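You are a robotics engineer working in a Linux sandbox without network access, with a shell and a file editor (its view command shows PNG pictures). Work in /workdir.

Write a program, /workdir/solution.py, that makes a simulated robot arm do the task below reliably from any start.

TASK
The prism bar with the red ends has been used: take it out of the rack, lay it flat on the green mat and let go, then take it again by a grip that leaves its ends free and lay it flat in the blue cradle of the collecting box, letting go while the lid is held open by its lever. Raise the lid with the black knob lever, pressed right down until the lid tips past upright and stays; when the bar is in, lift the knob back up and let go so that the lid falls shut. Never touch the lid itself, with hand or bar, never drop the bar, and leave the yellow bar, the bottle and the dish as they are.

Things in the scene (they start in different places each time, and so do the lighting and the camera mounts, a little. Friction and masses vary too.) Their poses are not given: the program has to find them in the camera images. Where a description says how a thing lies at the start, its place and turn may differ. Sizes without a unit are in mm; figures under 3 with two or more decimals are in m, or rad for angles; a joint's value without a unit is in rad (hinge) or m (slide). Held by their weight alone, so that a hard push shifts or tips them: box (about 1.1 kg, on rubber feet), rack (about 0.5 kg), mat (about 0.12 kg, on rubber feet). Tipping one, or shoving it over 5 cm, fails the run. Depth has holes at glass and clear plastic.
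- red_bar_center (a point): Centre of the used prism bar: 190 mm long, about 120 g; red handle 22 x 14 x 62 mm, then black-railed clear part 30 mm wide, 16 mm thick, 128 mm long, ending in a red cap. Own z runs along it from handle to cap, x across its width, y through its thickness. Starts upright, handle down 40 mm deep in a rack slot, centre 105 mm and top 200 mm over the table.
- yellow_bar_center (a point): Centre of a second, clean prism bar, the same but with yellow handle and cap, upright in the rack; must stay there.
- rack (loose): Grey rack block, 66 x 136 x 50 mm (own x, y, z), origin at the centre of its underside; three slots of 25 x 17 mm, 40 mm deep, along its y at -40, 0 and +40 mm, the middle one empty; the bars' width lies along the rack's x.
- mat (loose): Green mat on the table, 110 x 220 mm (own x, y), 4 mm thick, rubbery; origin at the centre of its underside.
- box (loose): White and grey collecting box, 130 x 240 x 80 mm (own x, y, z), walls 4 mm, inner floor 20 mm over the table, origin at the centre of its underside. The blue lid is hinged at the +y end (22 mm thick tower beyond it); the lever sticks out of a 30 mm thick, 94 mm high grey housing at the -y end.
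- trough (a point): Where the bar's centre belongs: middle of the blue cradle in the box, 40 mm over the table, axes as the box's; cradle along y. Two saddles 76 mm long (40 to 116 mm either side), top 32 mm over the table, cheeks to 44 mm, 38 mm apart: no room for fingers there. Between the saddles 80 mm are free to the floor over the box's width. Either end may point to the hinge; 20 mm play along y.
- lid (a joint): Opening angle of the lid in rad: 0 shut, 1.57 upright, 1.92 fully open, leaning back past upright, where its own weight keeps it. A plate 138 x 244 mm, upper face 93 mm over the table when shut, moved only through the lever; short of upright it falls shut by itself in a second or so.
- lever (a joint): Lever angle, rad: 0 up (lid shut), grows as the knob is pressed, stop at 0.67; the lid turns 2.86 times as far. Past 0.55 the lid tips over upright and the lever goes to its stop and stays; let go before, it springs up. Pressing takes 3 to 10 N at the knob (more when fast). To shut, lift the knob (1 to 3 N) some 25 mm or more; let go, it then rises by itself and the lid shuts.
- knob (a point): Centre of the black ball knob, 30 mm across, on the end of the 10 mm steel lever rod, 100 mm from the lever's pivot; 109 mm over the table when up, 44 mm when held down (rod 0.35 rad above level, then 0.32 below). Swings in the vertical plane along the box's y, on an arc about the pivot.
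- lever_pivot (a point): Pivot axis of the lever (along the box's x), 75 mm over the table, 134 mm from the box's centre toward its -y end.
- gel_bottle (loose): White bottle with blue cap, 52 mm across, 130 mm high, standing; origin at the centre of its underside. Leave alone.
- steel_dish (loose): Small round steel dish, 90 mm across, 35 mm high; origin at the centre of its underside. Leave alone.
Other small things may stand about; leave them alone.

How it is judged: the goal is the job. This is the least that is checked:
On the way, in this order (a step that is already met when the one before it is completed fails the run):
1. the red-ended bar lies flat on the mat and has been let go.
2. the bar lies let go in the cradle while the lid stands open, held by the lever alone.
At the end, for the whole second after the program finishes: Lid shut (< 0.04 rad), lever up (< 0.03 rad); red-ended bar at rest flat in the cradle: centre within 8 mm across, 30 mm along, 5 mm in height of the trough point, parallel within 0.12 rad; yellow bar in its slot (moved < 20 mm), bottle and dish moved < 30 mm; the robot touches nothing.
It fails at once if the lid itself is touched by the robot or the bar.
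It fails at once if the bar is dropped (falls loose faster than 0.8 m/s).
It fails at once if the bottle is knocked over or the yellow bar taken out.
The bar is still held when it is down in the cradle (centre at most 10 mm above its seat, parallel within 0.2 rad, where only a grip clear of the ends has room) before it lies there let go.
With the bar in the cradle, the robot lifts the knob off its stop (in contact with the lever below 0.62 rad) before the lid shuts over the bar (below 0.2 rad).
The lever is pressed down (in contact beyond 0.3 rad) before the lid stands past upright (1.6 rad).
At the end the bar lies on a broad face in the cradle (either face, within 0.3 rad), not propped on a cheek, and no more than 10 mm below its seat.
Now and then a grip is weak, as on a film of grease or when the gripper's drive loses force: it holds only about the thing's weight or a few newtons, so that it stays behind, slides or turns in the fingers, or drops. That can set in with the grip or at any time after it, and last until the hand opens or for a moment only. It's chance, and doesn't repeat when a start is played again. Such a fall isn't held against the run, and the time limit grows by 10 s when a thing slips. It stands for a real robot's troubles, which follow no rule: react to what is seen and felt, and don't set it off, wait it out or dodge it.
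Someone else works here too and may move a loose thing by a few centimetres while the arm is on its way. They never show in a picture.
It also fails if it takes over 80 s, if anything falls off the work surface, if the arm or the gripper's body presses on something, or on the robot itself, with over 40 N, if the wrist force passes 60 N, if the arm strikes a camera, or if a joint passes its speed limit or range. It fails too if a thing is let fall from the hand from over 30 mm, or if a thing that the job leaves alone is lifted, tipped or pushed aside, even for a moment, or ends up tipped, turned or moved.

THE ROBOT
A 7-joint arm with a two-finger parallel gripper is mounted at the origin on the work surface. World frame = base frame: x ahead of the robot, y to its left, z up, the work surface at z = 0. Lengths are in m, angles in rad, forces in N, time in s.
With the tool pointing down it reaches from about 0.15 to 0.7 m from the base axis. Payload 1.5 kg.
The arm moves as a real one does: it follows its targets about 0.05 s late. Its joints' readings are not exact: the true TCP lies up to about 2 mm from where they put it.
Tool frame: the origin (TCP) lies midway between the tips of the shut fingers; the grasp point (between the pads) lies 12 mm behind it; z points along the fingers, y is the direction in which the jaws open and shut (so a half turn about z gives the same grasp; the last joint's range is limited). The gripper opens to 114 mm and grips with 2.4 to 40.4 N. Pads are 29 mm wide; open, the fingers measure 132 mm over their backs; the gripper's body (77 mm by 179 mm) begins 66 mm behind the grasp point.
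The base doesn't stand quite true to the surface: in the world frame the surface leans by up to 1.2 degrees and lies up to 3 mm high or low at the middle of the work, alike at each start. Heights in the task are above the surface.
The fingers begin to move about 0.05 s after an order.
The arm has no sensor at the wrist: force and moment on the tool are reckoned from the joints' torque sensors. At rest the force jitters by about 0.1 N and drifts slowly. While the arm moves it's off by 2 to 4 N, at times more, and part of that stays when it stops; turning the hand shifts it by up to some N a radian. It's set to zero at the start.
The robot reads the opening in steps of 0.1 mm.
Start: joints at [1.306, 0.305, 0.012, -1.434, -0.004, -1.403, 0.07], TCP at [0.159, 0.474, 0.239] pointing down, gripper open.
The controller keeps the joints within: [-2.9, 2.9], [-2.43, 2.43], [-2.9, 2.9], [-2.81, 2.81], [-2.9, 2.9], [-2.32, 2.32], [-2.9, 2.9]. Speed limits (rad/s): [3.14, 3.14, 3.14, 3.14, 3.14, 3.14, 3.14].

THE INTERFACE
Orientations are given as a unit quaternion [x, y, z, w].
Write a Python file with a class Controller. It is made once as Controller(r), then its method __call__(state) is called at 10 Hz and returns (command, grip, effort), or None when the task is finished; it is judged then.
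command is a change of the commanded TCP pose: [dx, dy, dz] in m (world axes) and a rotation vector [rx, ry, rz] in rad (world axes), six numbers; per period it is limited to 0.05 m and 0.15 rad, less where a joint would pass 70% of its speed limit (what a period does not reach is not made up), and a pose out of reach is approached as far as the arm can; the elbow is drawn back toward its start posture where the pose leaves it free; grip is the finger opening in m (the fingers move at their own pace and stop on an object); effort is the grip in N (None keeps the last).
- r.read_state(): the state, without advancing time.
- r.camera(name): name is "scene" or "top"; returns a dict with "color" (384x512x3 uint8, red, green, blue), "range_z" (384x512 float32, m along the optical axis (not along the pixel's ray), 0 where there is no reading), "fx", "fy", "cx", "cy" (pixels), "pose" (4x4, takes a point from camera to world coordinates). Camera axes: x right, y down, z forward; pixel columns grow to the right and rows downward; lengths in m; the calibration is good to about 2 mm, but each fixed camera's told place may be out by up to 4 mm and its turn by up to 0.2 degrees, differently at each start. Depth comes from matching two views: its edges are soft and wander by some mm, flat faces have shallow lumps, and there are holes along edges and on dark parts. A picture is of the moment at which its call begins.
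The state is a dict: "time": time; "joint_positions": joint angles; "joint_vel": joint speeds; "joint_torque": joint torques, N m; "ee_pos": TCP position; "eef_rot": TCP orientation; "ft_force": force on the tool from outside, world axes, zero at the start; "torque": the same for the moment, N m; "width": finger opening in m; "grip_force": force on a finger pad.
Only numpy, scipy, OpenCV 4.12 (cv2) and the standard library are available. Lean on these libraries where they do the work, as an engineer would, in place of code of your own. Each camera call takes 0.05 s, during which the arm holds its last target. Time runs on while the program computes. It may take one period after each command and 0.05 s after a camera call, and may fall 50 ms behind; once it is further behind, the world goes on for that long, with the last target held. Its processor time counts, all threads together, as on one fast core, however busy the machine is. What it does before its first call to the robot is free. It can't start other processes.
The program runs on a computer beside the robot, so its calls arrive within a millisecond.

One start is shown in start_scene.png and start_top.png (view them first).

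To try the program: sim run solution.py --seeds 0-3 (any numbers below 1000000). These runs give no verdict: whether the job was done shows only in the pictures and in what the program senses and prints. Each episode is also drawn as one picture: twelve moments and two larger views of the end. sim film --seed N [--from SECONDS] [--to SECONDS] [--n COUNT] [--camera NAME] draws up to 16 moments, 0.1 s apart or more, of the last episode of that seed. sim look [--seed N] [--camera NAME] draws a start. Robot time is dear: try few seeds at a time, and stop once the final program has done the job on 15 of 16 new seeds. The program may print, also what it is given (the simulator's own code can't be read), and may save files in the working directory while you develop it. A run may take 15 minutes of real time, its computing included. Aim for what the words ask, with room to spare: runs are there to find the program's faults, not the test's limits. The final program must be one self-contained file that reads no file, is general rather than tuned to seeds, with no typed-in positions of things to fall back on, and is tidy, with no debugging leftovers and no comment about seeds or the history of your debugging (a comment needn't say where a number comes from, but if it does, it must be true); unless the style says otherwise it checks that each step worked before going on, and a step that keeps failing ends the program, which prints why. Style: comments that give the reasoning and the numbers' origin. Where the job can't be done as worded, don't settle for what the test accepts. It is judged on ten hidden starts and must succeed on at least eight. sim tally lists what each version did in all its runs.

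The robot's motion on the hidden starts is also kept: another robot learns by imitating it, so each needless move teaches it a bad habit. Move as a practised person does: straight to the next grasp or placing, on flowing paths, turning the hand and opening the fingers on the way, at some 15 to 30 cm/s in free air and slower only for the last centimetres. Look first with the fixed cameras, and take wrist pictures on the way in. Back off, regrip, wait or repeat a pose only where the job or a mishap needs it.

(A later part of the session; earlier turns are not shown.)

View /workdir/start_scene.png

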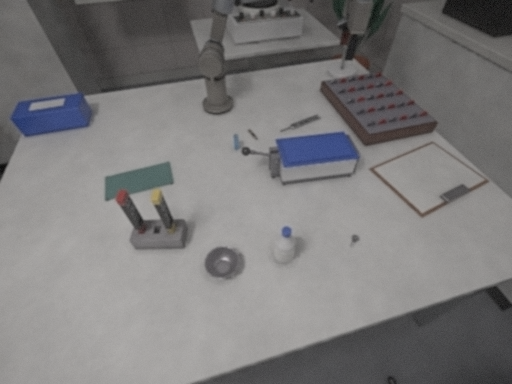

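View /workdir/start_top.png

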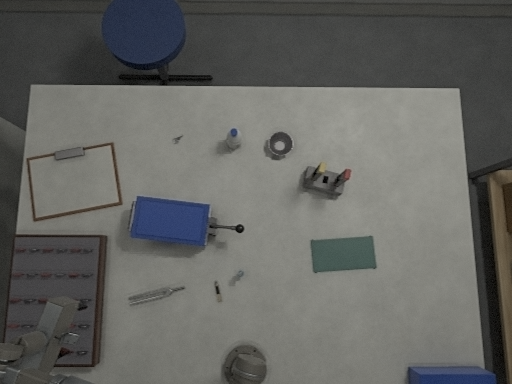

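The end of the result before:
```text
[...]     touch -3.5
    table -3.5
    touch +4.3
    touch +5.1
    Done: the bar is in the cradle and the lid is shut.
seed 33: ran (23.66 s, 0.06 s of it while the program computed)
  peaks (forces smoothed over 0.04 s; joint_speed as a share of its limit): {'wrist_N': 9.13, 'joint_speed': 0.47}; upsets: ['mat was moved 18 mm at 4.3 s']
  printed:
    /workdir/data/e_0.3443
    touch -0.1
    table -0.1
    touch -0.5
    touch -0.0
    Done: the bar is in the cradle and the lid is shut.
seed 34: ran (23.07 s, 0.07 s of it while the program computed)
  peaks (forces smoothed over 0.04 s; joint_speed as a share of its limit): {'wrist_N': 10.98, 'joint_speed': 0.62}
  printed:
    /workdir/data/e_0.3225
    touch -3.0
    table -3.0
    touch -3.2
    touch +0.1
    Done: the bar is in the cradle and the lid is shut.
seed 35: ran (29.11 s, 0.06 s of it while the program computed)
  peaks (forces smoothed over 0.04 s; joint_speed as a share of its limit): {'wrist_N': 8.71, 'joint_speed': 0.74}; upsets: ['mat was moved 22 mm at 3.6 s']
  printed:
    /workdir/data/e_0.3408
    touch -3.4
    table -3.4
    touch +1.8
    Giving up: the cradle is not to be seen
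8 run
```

```bash
cd /workdir && wc -l src/*.py && cat src/a_geom.py src/b_see.py
```

```bash
cd /workdir && sed -n 1,420p src/c_task.py
```

```bash
cd /workdir && sed -n '421,$p' src/c_task.py; cat replay.py rp.py src/dev.py
```

```text
  361 src/a_geom.py
  475 src/b_see.py
  654 src/c_task.py
   39 src/dev.py
   26 src/fault.py
   97 src/v1.py
 1652 total
"""Move the red-ended prism bar from the rack, by way of the mat, into the collecting box.

Order of work: press the lid open (the knob is on the way to the rack), take the bar with
a leaning hand and turn it a quarter turn onto the mat, take it again at its middle from
above, lay it in the cradle, lift the knob.

Everything is planned in the table frame: the world frame tilted and raised so that the
measured table top is z = 0.  Lengths are in m.  Sizes come from the task description
unless a comment says otherwise.
"""
from collections import namedtuple
from itertools import product

import cv2
import numpy as np
from scipy.optimize import least_squares
from scipy.spatial.transform import Rotation, Slerp
from scipy.special import expit

cv2.setNumThreads(1)

PERIOD = 0.1
X, Y, UP = np.eye(3)

BAR_LENGTH, BAR_WIDTH, BAR_THICK = 0.190, 0.030, 0.016
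HANDLE_LENGTH, HANDLE_WIDTH, HANDLE_THICK = 0.062, 0.022, 0.014
CAP_LENGTH = 0.014              # estimated from the pictures
BAR_IN_RACK = 0.105             # height of an upright bar's centre
SLOT_DEPTH, SLOT_SPAN = 0.040, 0.080
MAT_SIZE, MAT_TOP = np.array([0.110, 0.220]), 0.004
LID_SIZE, LID_TOP = np.array([0.138, 0.244]), 0.093
SEAT = 0.040                    # height of the bar's centre in the cradle
KNOB_RADIUS, LEVER_STOP = 0.015, 0.67
PAD_BACK, PAD_HALF = 0.012, 0.0145
BALANCE = 0.008                 # by volume, the centre of mass lies this far toward the cap
OPEN = BAR_WIDTH + 0.026        # 13 mm a side: room for the cameras' error, and quick to shut


class Mishap(Exception):
    """A step went wrong in a way that is worth another try."""


class Failure(Exception):
    """The job cannot be finished; the message says why."""


class Pose(namedtuple("Pose", "p R")):
    """A position and a rotation matrix."""

    def __matmul__(self, other):
        return Pose(self.p + self.R @ other.p, self.R @ other.R)

    def inv(self):
        return Pose(-self.R.T @ self.p, self.R.T)

    def at(self, *local):
        return self.p + self.R @ np.array(local)

    def moved(self, step):
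        return Pose(self.p + step, self.R)


def turn(axis, angle):
    return cv2.Rodrigues(np.asarray(axis, float) * angle)[0]


def rotvec(matrix):
    return Rotation.from_matrix(matrix).as_rotvec()


def unit(v):
    return v / max(np.linalg.norm(v), 1e-9)


def distance(a, b):
    return float(np.linalg.norm(a - b))


def flat_pose(centre, y_axis, height=0.0):
    """Pose of a thing standing on the table, its own y along y_axis."""
    return Pose(np.array([centre[0], centre[1], height]),
                turn(UP, np.arctan2(-y_axis[0], y_axis[1])))


def knob_in_box(lever):
    """Centre of the knob in the box's frame at this lever angle."""
    rod = 0.35 - lever
    return np.array([0.0, -0.134 - 0.100 * np.cos(rod), 0.075 + 0.100 * np.sin(rod)])


def hand_poses(tcp, pointing, jaws):
    """The two TCP poses, half a turn apart, that point this way with the jaws along `jaws`."""
    jaws = unit(jaws - pointing * (jaws @ pointing))
    return [Pose(tcp, np.column_stack([np.cross(y, pointing), y, pointing])) for y in (jaws, -jaws)]


def stacked(poses):
    return Pose(np.array([pose.p for pose in poses]), np.array([pose.R for pose in poses]))


# ---------------------------------------------------------------- reach and clearance

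# Link lengths fitted to the arm's joint and TCP readings.
SHOULDER, UPPER_ARM, FOREARM, HAND = np.array([0, 0, 0.202]), 0.438, 0.372, 0.319


def strain(poses):
    """How far (m, rad / 10) the worst of these TCP poses is beyond comfortable reach.

    The arm is taken as two links with the elbow up.  Comfortable is 30 mm short of the
    straight arm, 0.2 rad short of the limits of the last two joints, and with the wrist
    bent by at least 0.5 rad, since a straight wrist has to spin to turn the hand.
    """
    jaws, pointing = poses.R[..., 1], poses.R[..., 2]
    wrist = poses.p - HAND * pointing - SHOULDER
    span = np.linalg.norm(wrist, axis=-1, keepdims=True)
    along = wrist / span
    upward = UP - along * along[..., 2:]
    upward /= np.linalg.norm(upward, axis=-1, keepdims=True)
    cos = np.clip((span ** 2 + FOREARM ** 2 - UPPER_ARM ** 2) / (2 * span * FOREARM), -1, 1)
    forearm = along * cos - upward * np.sqrt(1 - cos ** 2)
    bend = np.arccos(np.clip((forearm * pointing).sum(-1), -1, 1))
    twist = np.arccos(np.clip((np.cross(pointing, forearm) * jaws).sum(-1) / np.sin(bend), -1, 1))
    return max(0.0, span.max() - (UPPER_ARM + FOREARM - 0.03),
               (bend.max() - 2.12) / 10, (0.5 - bend.min()) / 10, (twist.max() - 2.7) / 10)


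def shell(low, high, step=0.016):
    """Points on the faces of an axis-aligned block."""
    axes = [np.linspace(a, b, int(np.ceil((b - a) / step)) + 1) for a, b in zip(low, high)]
    grid = np.stack(np.meshgrid(*axes), -1).reshape(-1, 3)
    return grid[(np.isclose(grid, low) | np.isclose(grid, high)).any(1)]


# The hand's outline in the tool frame, measured in depth pictures: a slab, a bracket on
# its -x side, and the wrist.
HAND_BLOCKS = [((-0.025, -0.090, -0.190), (0.025, 0.090, -0.090)),
               ((-0.057, -0.016, -0.113), (-0.025, 0.016, -0.078)),
               ((-0.025, -0.025, -0.330), (0.025, 0.025, -0.190))]
HAND_POINTS = np.vstack([shell(low, high, 0.025) for low, high in HAND_BLOCKS])
FINGER_POINTS = shell((-PAD_HALF, 0, -0.090), (PAD_HALF, 0.009, 0))
BAR_HALF = np.array([BAR_WIDTH, BAR_THICK, BAR_LENGTH]) / 2
BAR_POINTS = shell(-BAR_HALF, BAR_HALF)


def hand_points(opening, bar_in_hand=None):
    """Outline of the hand, and of the bar if it is held, in the tool frame."""
    finger = FINGER_POINTS + Y * opening / 2
    parts = [HAND_POINTS, finger, finger * [1, -1, 1]]
    if bar_in_hand is not None:
        parts.append(BAR_POINTS @ bar_in_hand.R.T + bar_in_hand.p)
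    return np.vstack(parts)


def block(frame, low, high):
    """An obstacle: the pose of its centre and its half sizes."""
    low, high = np.array(low), np.array(high)
    return Pose(frame.at(*(low + high) / 2), frame.R), (high - low) / 2


def block_distance(points, obstacle):
    pose, half = obstacle
    excess = np.abs((points - pose.p) @ pose.R) - half
    outside = np.maximum(excess, 0)
    return np.sqrt(np.einsum("...i,...i", outside, outside))


def clearance(points, poses, obstacles, enough):
    """For each pose, the least distance, up to `enough`, from the outline to an obstacle."""
    cloud = points @ poses.R.transpose(0, 2, 1) + poses.p[:, None]
    low, high = cloud.min(1), cloud.max(1)
    room = np.full(len(cloud), enough)
    for obstacle in obstacles:
        pose, half = obstacle
        extent = np.abs(pose.R) @ half + enough
        near = ((low < pose.p + extent) & (high > pose.p - extent)).all(1)
        if near.any():
            room[near] = np.minimum(room[near], block_distance(cloud[near], obstacle).min(1))
    return room


def lowest(points, poses):
    return (poses.R[:, 2] @ points.T + poses.p[:, 2:]).min(1)


def box_blocks(box):
    """The box as obstacles: four walls, the floor with the cradle, and the lever's housing."""
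    return [block(box, (-0.065, -0.120, 0), (-0.061, 0.120, 0.080)),
            block(box, (0.061, -0.120, 0), (0.065, 0.120, 0.080)),
            block(box, (-0.065, -0.120, 0), (0.065, -0.116, 0.080)),
            block(box, (-0.065, 0.116, 0), (0.065, 0.142, LID_TOP)),
            block(box, (-0.025, -0.116, 0), (0.025, -0.040, 0.044)),
            block(box, (-0.025, 0.040, 0), (0.025, 0.116, 0.044)),
            block(box, (-0.065, -0.120, 0), (0.065, 0.120, 0.020)),
            block(box, (-0.035, -0.150, 0), (0.035, -0.120, 0.094))]


def lid_block(box, lever):
    """The lid as an obstacle, some 8 mm oversize since a touch is never forgiven."""
    lid = box @ Pose(np.array([0, 0.122, LID_TOP]), turn(X, -2.86 * lever))
    return block(lid, (-0.077, -0.252, -0.016), (0.077, 0, 0.008))


def lever_blocks(box, lever):
    rod = box @ Pose(np.array([0, -0.134, 0.075]), turn(X, lever - 0.35))
    return [block(rod, (-0.005, -0.085, -0.005), (0.005, 0, 0.005)),
            block(rod, (-0.015, -0.115, -0.015), (0.015, -0.085, 0.015))]


# One way to do a step: how much worse it is than the ideal way (counted as m of clearance
# given up), the hand's poses, its outline, whatever the step needs to know afterwards, and
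# a pose that the empty hand must be able to take next.
Option = namedtuple("Option", "cost poses points detail then", defaults=(None, None))


def choose(options, obstacles, present, what):
    """The cheapest option, with turning, strain and clearance under 20 mm added to its cost."""
    def price(option):
        cos = (np.trace(present.R.T @ option.poses[0].R) - 1) / 2
        return option.cost + 0.004 * np.arccos(np.clip(cos, -1, 1))

    strained = strain(stacked([present]))
    best, least = None, np.inf
    for cost, option in sorted(((price(o), o) for o in options), key=lambda pair: pair[0]):
        if cost >= least:
            break
        poses = stacked(option.poses)
        stretch = max(strain(poses), strain(line(present, option.poses[0], FAST)) - strained)
        if stretch > 0.02 or lowest(option.points, poses).min() < -0.002:
            continue
        room = clearance(option.points, poses, obstacles, 0.02).min()
        if option.then is not None:
            room = clearance(hand_points(OPEN), stacked([option.then]), obstacles, room)[0]
        # Below 12 mm the cameras' and the arm's errors together could close the gap.
        total = cost + 2 * stretch + 0.02 - room + 4 * max(0.0, 0.012 - room)
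        if room > 0.002 and total < least:
            best, least = option, total
    if best is None:
        raise Failure(f"no room or reach to {what}")
    return best


# ---------------------------------------------------------------- paths

FAST, SLOW, GENTLE = 0.28, 0.09, 0.025      # m/s: free air, last centimetres, touching down
ACCELERATION = 0.7                          # m/s^2
TURN_RADIUS = 0.22                          # a turn counts as its arc at this radius

Path = namedtuple("Path", "p R speed")


def smooth_step(u):
    u = np.clip(u, 0, 1)
    return u * u * (3 - 2 * u)


def blend(R0, R1, share):
    return Rotation.from_rotvec(np.outer(share, rotvec(R1 @ R0.T))).as_matrix() @ R0


def line(start, end, speed):
    u = np.linspace(0, 1, 12)
    return Path(start.p + np.outer(u, end.p - start.p), blend(start.R, end.R, u),
                np.full(len(u), speed))


def through(poses, speed):
    return Path(*stacked(poses), np.full(len(poses), speed))


def funnel(start, end, axis, speed):
    """Go along `axis`, and have any sideways error gone by six tenths of the way."""
    u = np.linspace(0, 1, 16)
    along = axis * ((end.p - start.p) @ axis)
    early = smooth_step(u / 0.6)
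    return Path(start.p + np.outer(u, along) + np.outer(early, end.p - start.p - along),
                blend(start.R, end.R, early), np.full(len(u), speed))


def curve(start, end, lead_out, lead_in, swerve=0.0, turning=(0.0, 1.0), count=60):
    """A Bezier curve with these end tangents, bowed by `swerve`, turning over a share of it."""
    u = np.linspace(0, 1, count)[:, None]
    p = ((1 - u) ** 3 * start.p + 3 * (1 - u) ** 2 * u * (start.p + lead_out)
         + 3 * (1 - u) * u ** 2 * (end.p + lead_in) + u ** 3 * end.p
         + 16 * (u * (1 - u)) ** 2 * swerve)
    share = smooth_step((u[:, 0] - turning[0]) / (turning[1] - turning[0]))
    return Path(p, blend(start.R, end.R, share), np.full(count, FAST))


def steps_of(path):
    """Each step of the path as a 6-vector: shift, and turn as an arc length."""
    turns = rotvec(path.R[1:] @ path.R[:-1].transpose(0, 2, 1))
    return np.hstack([np.diff(path.p, axis=0), TURN_RADIUS * turns])


def schedule(path, first_speed, last_speed):
    """The pose and speed at the end of each period, within speed and acceleration limits."""
    steps = steps_of(path)
    length = np.maximum(np.linalg.norm(steps, axis=1), 1e-6)
    bend = np.linalg.norm(np.diff(steps / length[:, None], axis=0), axis=1) / length[1:]
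    v = np.minimum(path.speed, np.sqrt(ACCELERATION / np.r_[1e-6, bend + 1e-6, 1e-6]))
    v[0], v[-1] = min(v[0], first_speed), min(v[-1], last_speed)
    for i, ds in enumerate(length):
        v[i + 1] = min(v[i + 1], np.sqrt(v[i] ** 2 + 2 * ACCELERATION * ds))
    for i, ds in reversed(list(enumerate(length))):
        v[i] = min(v[i], np.sqrt(v[i + 1] ** 2 + 2 * ACCELERATION * ds))
    t = np.r_[0, np.cumsum(2 * length / (v[1:] + v[:-1]))]
    ticks = np.linspace(0, t[-1], max(1, round(t[-1] / PERIOD)) + 1)[1:]
    p = np.column_stack([np.interp(ticks, t, column) for column in path.p.T])
    R = Slerp(t, Rotation.from_matrix(path.R))(ticks).as_matrix()
    return [(Pose(*pose), speed) for *pose, speed in zip(p, R, np.interp(ticks, t, v))]


def bent(path, end):
    """The path, eased over to finish at `end`."""
    share = smooth_step(np.linspace(0, 1, len(path.p)))
    return Path(path.p + np.outer(share, end.p - path.p[-1]),
                blend(np.eye(3), end.R @ path.R[-1].T, share) @ path.R, path.speed)


def route(start, out, end, back, points, obstacles, rest=None):
    """The shortest curve that leaves along `out`, arrives against `back` and keeps clear.

    It keeps 25 mm from things and from the table; close to an end that has less room,
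    the margin tapers to what is there.  If the goal of a move under way has shifted a
    little, the `rest` of that move is bent to it, which spares the bar a jerk.
    """
    def room(poses):
        return np.minimum(lowest(points, poses), clearance(points, poses, obstacles, 0.025))

    def shortfall(path):
        taper = 0.15 * np.linalg.norm(path.p[:, None] - ends.p, axis=2)
        wanted = np.minimum((at_ends - 0.003 + taper).min(1), 0.025)
        return max(0.0, (wanted - room(path)).max()) + max(0.0, strain(path) - allowed)

    ends = stacked([start, end])
    at_ends, allowed = room(ends), strain(ends) + 0.005
    if rest is not None and len(rest.p) > 3 and distance(rest.p[-1], end.p) < 0.06:
        if np.linalg.norm(rotvec(end.R @ rest.R[-1].T)) < 0.4 and shortfall(bent(rest, end)) < 0.007:
            return bent(rest, end)
    scale = np.clip(distance(start.p, end.p) / 0.25, 0.5, 1.0)
    inward = -unit((start.p + end.p) * [1, 1, 0])
    leads = (0.05 * scale, 0.11, 0.20)
    swerves = (0 * UP, 0.03 * UP, 0.04 * inward, 0.08 * UP, 0.09 * inward + 0.03 * UP)
    turnings = ((0.0, 1.0), (0.35, 1.0), (0.0, 0.65))
    shapes = sorted(product(leads, leads, swerves, turnings),
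                    key=lambda o: 0.4 * (o[0] + o[1]) + np.linalg.norm(o[2])
                    + 0.05 * (1 - o[3][1] + o[3][0]))
    best, least = None, np.inf
    for rank, (a, b, swerve, turning) in enumerate(shapes):
        shape = (start, end, a * out, b * back, swerve, turning)
        fault = shortfall(curve(*shape, count=24))
< truncated lines 360-534 >
...le patch."""
    size = np.array(patch.rectangles[0][1:])
    for pixels in blobs(view.tint(patch.colour) > 1, 300):
        spots = view.camera.meet(pixels, patch.height * UP)
        spread, axes = np.linalg.eigh(np.cov(spots[:, :2].T))
        if (in_work_area(spots.mean(0)) and np.abs(np.sqrt(12 * spread) - size).max() < 0.04
                and abs(np.median(values(view.height, pixels)) - patch.top) < 0.015):
            return fit_patch(view, patch, flat_pose(spots.mean(0), axes[:, 1]))[0]
    return None


def find_cap(view, colour, near=None):
    """Centre of an upright bar's cap, if it is in full view."""
    top = BAR_IN_RACK + BAR_LENGTH / 2
    tint = view.tint(colour)
    for pixels in blobs((tint > 1) & ((view.height > top - 0.05) | (view.height < -0.5)), 15):
        spot = view.camera.meet(pixels.mean(0), (top - CAP_LENGTH / 2) * UP)
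        if (np.mean(np.abs(values(view.height, pixels) - top + 0.005) < 0.015) < 0.4
                or not in_work_area(spot) or (near is not None and distance(spot[:2], near[:2]) > 0.07)):
            continue
        # Judge the outline on the colour alone, since the depth's edges wander.
        (u0, v0), (u1, v1) = np.maximum(pixels.min(0) - 3, 0), pixels.max(0) + 4
        window = np.s_[v0:v1, u0:u1]
        if np.mean(view.height[window] > top + 0.02) > 0.02:
            continue
        weight = np.clip(2 * tint[window] / np.median(values(tint, pixels)) - 0.5, 0, 1)
        m = cv2.moments(weight)
        return view.camera.meet([u0 + m["m10"] / m["m00"], v0 + m["m01"] / m["m00"]],
                                (top - CAP_LENGTH / 2) * UP)
    return None


def find_knob(view, near):
    """Centre of the black ball within 60 mm of `near`, if it is in full view."""
    centre = view.camera.project(near)[0]
    radius = abs(view.camera.project(near + KNOB_RADIUS * Y)[0][0] - centre[0])
    reach = int(5 * radius)
    u0, v0 = np.maximum(centre.astype(int) - reach, 0)
    window = np.s_[v0:v0 + 2 * reach, u0:u0 + 2 * reach]
    height = view.height[window]
    # Glare can turn the ball grey, so look for a raised darker disc with a clear ring round it.
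    dark = (view.light[window] < 0.72) & ((height > near[2] - 0.03) | (height < -0.5))
    span = np.hypot(*np.mgrid[-9:10, -9:10])
    disc, ring = span < 0.9 * radius, (span > 1.1 * radius) & (span < 1.6 * radius)
    match = cv2.filter2D(dark.astype(np.float32), -1, disc / disc.sum() - ring / ring.sum())
    if match.max() < 0.65:
        return None
    peak = blobs(match > 0.9 * match.max(), 1)[0]
    if values(grow(height > near[2] + 0.03, int(1.6 * radius)), peak).any():
        return None     # something taller is in the way, or nearly
    return view.camera.meet(peak.mean(0) + [u0, v0], near)


def lid_angle(view, box):
    """The lid's opening angle, from the blue points in its sweep; None if too few show."""
    x, y, z = ((view.cloud("blue")[0] - box.at(0, 0.122, LID_TOP)) @ box.R).T
    on_lid = (np.abs(x) < 0.07) & (np.abs(np.hypot(y, z) - 0.17) < 0.07) & (z > -0.015)
    return np.median(np.arctan2(z, -y)[on_lid]) if on_lid.sum() > 150 else None


# Red points are pushed 5 mm along their rays into the bar and compared with these cores of
# the handle and the cap, so that a fit cannot take the near face for the far one.
RED_CORES = [(Pose(centre * UP, np.eye(3)), np.array([width / 2, 0.003, length / 2 - 0.002]))
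             for centre, width, length in RED_ENDS]


def red_points(views, centre, radius, hand, opening):
    """Red points near `centre`, without those on the fingers, whose pads are reddish."""
    found = []
    for view in views:
        points, rays = view.cloud("red")
        fingers = [block(hand, (-0.016, side * (opening / 2 + 0.005) - 0.006, -0.095),
                         (0.016, side * (opening / 2 + 0.005) + 0.006, 0)) for side in (-1, 1)]
        keep = ((np.linalg.norm(points - centre, axis=1) < radius)
                & (np.minimum(*(block_distance(points, f) for f in fingers)) > 0.005))
        found.append((points + 0.005 * rays / np.linalg.norm(rays, axis=1, keepdims=True))[keep])
    return np.vstack(found)


def end_distances(points, bar):
    """Distances of the points to the bar's handle (row 0) and to its cap (row 1)."""
    local = (points - bar.p) @ bar.R
    return np.array([block_distance(local, core) for core in RED_CORES])


def fit_bar(points, pose_of, starts, spread):
    """The change of pose that best explains the red points; `spread` scales the pull to none."""
    points = points[::len(points) // 200 + 1]

    def misfit(change):
        miss = end_distances(points, pose_of(change)).min(0)
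        return np.r_[np.sqrt(np.log1p((miss / 0.004) ** 2)), change / spread]

    start = min(starts, key=lambda change: np.sum(misfit(np.array(change)) ** 2))
    return least_squares(misfit, start, method="lm", x_scale=spread, ftol=1e-3, max_nfev=120).x


def level_bar(centre, axis):
    """Pose of a bar along `axis` whose width is level."""
    across = unit(np.cross(UP, axis))
    return Pose(centre, np.column_stack([across, np.cross(axis, across), axis]))


def fit_loose_bar(points, guess):
    """Pose of a lying or leaning bar near `guess`, or None if the red points don't bear it out.

    One end alone shows where the bar is but hardly how it is turned; then the turn is kept.
    """
    def pose_of(change):
        return level_bar(guess.p + change[:3], unit(guess.R @ [change[3], change[4], 1]))

    near = end_distances(points, guess) < 0.04
    points = points[near.any(0)]
    if len(points) < 20:
        return None
    give = 0.1 if near.sum(1).min() >= 12 else 0.002
    bar = pose_of(fit_bar(points, pose_of, [np.zeros(5)], np.array([0.01, 0.01, 0.01, give, give])))
    return bar if np.mean(end_distances(points, bar).min(0) < 0.006) > 0.6 else None


def search_loose_bar(views, points, near):
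    """The bar wherever it lies within 0.4 m: a handle-sized red patch with the cap's beside it."""
    spots = []
    for view in views:
        for pixels in blobs((view.tint("red") > 1.25) & (view.depth > 0), 8):
            cloud = values(view.points, pixels)
            spot = np.median(cloud, axis=0).astype(float)
            size = np.percentile(np.linalg.norm(cloud - spot, axis=1), 85)
            if size < 0.04 and -0.01 < spot[2] < 0.22 and distance(spot[:2], near[:2]) < 0.4:
                spots.append((spot - 0.007 * UP, size))
    span = RED_ENDS[1][0] - RED_ENDS[0][0]
    best, most = None, 50
    for (handle, size), (cap, _) in product(spots, repeat=2):
        if size > 0.016 and abs(distance(handle, cap) - span) < 0.025:
            axis = unit(cap - handle)
            bar = fit_loose_bar(points, level_bar(cap - RED_ENDS[1][0] * axis, axis))
            if bar is not None:
                support = (end_distances(points, bar) < 0.005).sum(1)
                if support.min() >= 8 and support.sum() > most:
                    best, most = bar, support.sum()
    return best


def find_clutter(view, known):
    """Blocks round whatever else stands on the table, in layers so that they taper with it."""
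    raised = in_work_area(view.points) & (view.height > 0.012)
    taken = view.height > 0.21      # the arm
    taken[raised] |= np.min([block_distance(view.points[raised], b) for b in known], axis=0) < 0.008
    # Soft depth edges leave ghosts a few pixels wide round every tall thing.
    other = raised & ~grow(taken, 3)
    found = []
    for bottom, top in ((0.012, 0.06), (0.06, 0.112), (0.112, 0.21)):
        for pixels in blobs(other & (view.height > bottom) & (view.depth > 0), 12):
            cloud = values(view.points, pixels)
            centre, (width, length), angle = cv2.minAreaRect(cloud[:, :2].copy())
            frame = Pose(np.array([*centre, 0]), turn(UP, np.radians(angle)))
            found.append(block(frame, (-width / 2, -length / 2, 0),
                               (width / 2, length / 2, min(top, values(view.height, pixels).max()))))
    return found


class World:
    """Where the things are, kept up to date from the two cameras."""

    MOVED = 0.006   # a change this large is a real one, not noise

    def __init__(self, robot):
        self.robot = robot
        shots = {name: robot.camera(name) for name in ("top", "scene")}
        planes = {name: table_plane(shot) for name, shot in shots.items()}
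        normal, spot = np.mean(list(planes.values()), axis=0)
        lean = tilt_between(UP, unit(normal))
        self.table = Pose(spot - lean @ (spot * [1, 1, 0]), lean)
        self.cameras = {name: Camera(shots[name], planes[name], self.table) for name in shots}
        self.align_cameras(*(View(self.cameras[name], shots[name]) for name in shots))
        top, scene = (View(self.cameras[name], shots[name]) for name in shots)

        self.mat, box = find_patch(top, MAT), find_patch(top, LID)
        red, yellow = (self.cap((top, scene), colour) for colour in ("red", "yellow"))
        for name, thing in (("mat", self.mat), ("box", box), ("red bar", red), ("yellow bar", yellow)):
            if thing is None:
                raise Failure(f"the {name} is not to be seen")
        # The lid looks the same both ways round; the lever's end is the one with the knob.
        raised = scene.points[scene.height > 0.08]
        box = max((box, flat_pose(box.p, -box.R[:, 1])), key=lambda b: np.sum(
            np.linalg.norm(raised - b.at(*knob_in_box(0)), axis=1) < 0.025))
        self.box, self.lever = fit_patch(top, LID, box)[0] or box, 0.0
        self.set_rack(yellow, red - yellow)
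        self.set_upright(red)
        self.clutter = []
        self.clutter = find_clutter(top, self.obstacles() + [self.bar_block()])

    def align_cameras(self, top, scene):
        """Each camera's place is a few mm out; meet halfway on the things both of them see."""
        lids = [find_patch(view, LID) for view in (top, scene)]
        pairs = [[None if lid is None else lid.p for lid in lids]]
        pairs += [[find_cap(view, colour) for view in (top, scene)] for colour in ("red", "yellow")]
        gaps = [b - a for a, b in pairs if a is not None and b is not None and distance(a, b) < 0.02]
        if gaps:
            top.camera.origin += np.mean(gaps, axis=0) / 2
            scene.camera.origin -= np.mean(gaps, axis=0) / 2

    def look(self, *names):
        shots = [(name, self.robot.camera(name)) for name in names]
        return [View(self.cameras[name], shot) for name, shot in shots]

    @staticmethod
    def cap(views, colour, near=None):
        found = [p for p in (find_cap(view, colour, near) for view in views) if p is not None]
        return np.mean(found, axis=0) if found else None

    def set_rack(self, yellow, toward_red):
        """The rack's y is taken from the yellow bar's slot toward the red one's."""
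        self.rack = flat_pose(yellow + unit(toward_red) * SLOT_SPAN / 2, toward_red)

    def set_upright(self, cap):
        self.bar, self.upright = Pose(np.array([*cap[:2], BAR_IN_RACK]), self.rack.R), True

    def set_lying(self, bar):
        """A bar that seems nearly flat on the mat or the table is exactly so."""
        rest = BAR_THICK / 2 + MAT_TOP * self.on_mat(bar)
        if abs(bar.R[2, 2]) < 0.08 and abs(bar.p[2] - rest) < 0.005:
            bar = level_bar(np.array([*bar.p[:2], rest]), unit(bar.R[:, 2] * [1, 1, 0]))
        self.bar, self.upright = bar, False

    def on_mat(self, bar):
        return bool((np.abs((self.mat.inv() @ bar).p[:2]) < MAT_SIZE / 2).all())

    def bar_block(self):
        return self.bar, BAR_HALF

    def obstacles(self, lever=True):
        return [block(self.rack, (-0.033, -0.068, 0), (0.033, 0.068, 0.050)),
                (Pose(self.rack.at(0, -SLOT_SPAN / 2, BAR_IN_RACK), self.rack.R), BAR_HALF),
                *box_blocks(self.box), lid_block(self.box, self.lever),
                *(lever_blocks(self.box, self.lever) if lever else []), *self.clutter]

    # Each track_ method returns whether its thing has been moved.

    def track_rack(self, views):
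        was = {"yellow": self.rack.at(0, -SLOT_SPAN / 2, 0)}
        if self.upright:
            was["red"] = self.bar.p

        def shifts():
            caps = {colour: self.cap(views, colour, spot) for colour, spot in was.items()}
            return {colour: (cap - was[colour]) * [1, 1, 0] for colour, cap in caps.items()
                    if cap is not None}

        def still():
            return all(np.linalg.norm(shift) < self.MOVED for shift in seen.values())

        seen = shifts()
        if not still() or (self.upright and not seen):
            views = self.look("top", "scene")
            seen = shifts()
        if still():
            return False
        now = {colour: spot * [1, 1, 0] + seen.get(colour, next(iter(seen.values())))
               for colour, spot in was.items()}
        paired = self.upright and abs(distance(now["red"], now["yellow"]) - SLOT_SPAN) < 0.008
        self.set_rack(now["yellow"], now["red"] - now["yellow"] if paired else self.rack.R[:, 1])
        if self.upright:
            self.set_upright(now["red"])
        return True

    def track_mat(self, view):
        mat, share = fit_patch(view, MAT, self.mat)
        if share < 0.3 or distance(mat.p, self.mat.p) < 1.5 * self.MOVED:
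            return False
        self.mat = mat
        return True

    def track_shut_box(self, scene):
        box, share = fit_patch(scene, LID, self.box)
        if share < 0.5 or distance(*(b.at(*knob_in_box(0)) for b in (box, self.box))) < self.MOVED:
            return False
        self.box = box
        return True

    def track_knob(self, scene):
        was = self.box.at(*knob_in_box(self.lever))
        knob = find_knob(scene, was)
        if knob is None or distance(knob, was) < 2 * self.MOVED:
            return False
        self.box = self.box.moved(knob - was)
        return True

    def measure_cradle(self, top):
        """Take the box's pose from the saddles; it is good to 1 mm only if they are in full view."""
        fits = [fit_patch(top, SADDLES, self.box.moved(x * self.box.R[:, 0])) for x in (0, -0.03, 0.03)]
        box, share = max(fits, key=lambda fit: fit[1] > 0.85)
        if share > 0.85:
            self.box = box
        return share > 0.85

    def calibrate(self, top, bar):
        """Cancel the cameras' error across a level bar that the jaws hold centred.

        The cradle leaves 4 mm a side, which is less than the cameras' places may be out.
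        """
        patch = Patch("red", RED_ENDS, bar.p[2], bar.p[2] + BAR_THICK / 2)
        guess = flat_pose(bar.p, bar.R[:, 2])
        seen, share = fit_patch(top, patch, guess, search=0.018, may_turn=False)
        if share > 0.45:
            error = guess.R[:, 0] * ((seen.p - guess.p) @ guess.R[:, 0])
            for camera in self.cameras.values():
                camera.origin -= error
            self.box, self.rack, self.mat = (x.moved(-error) for x in (self.box, self.rack, self.mat))
```

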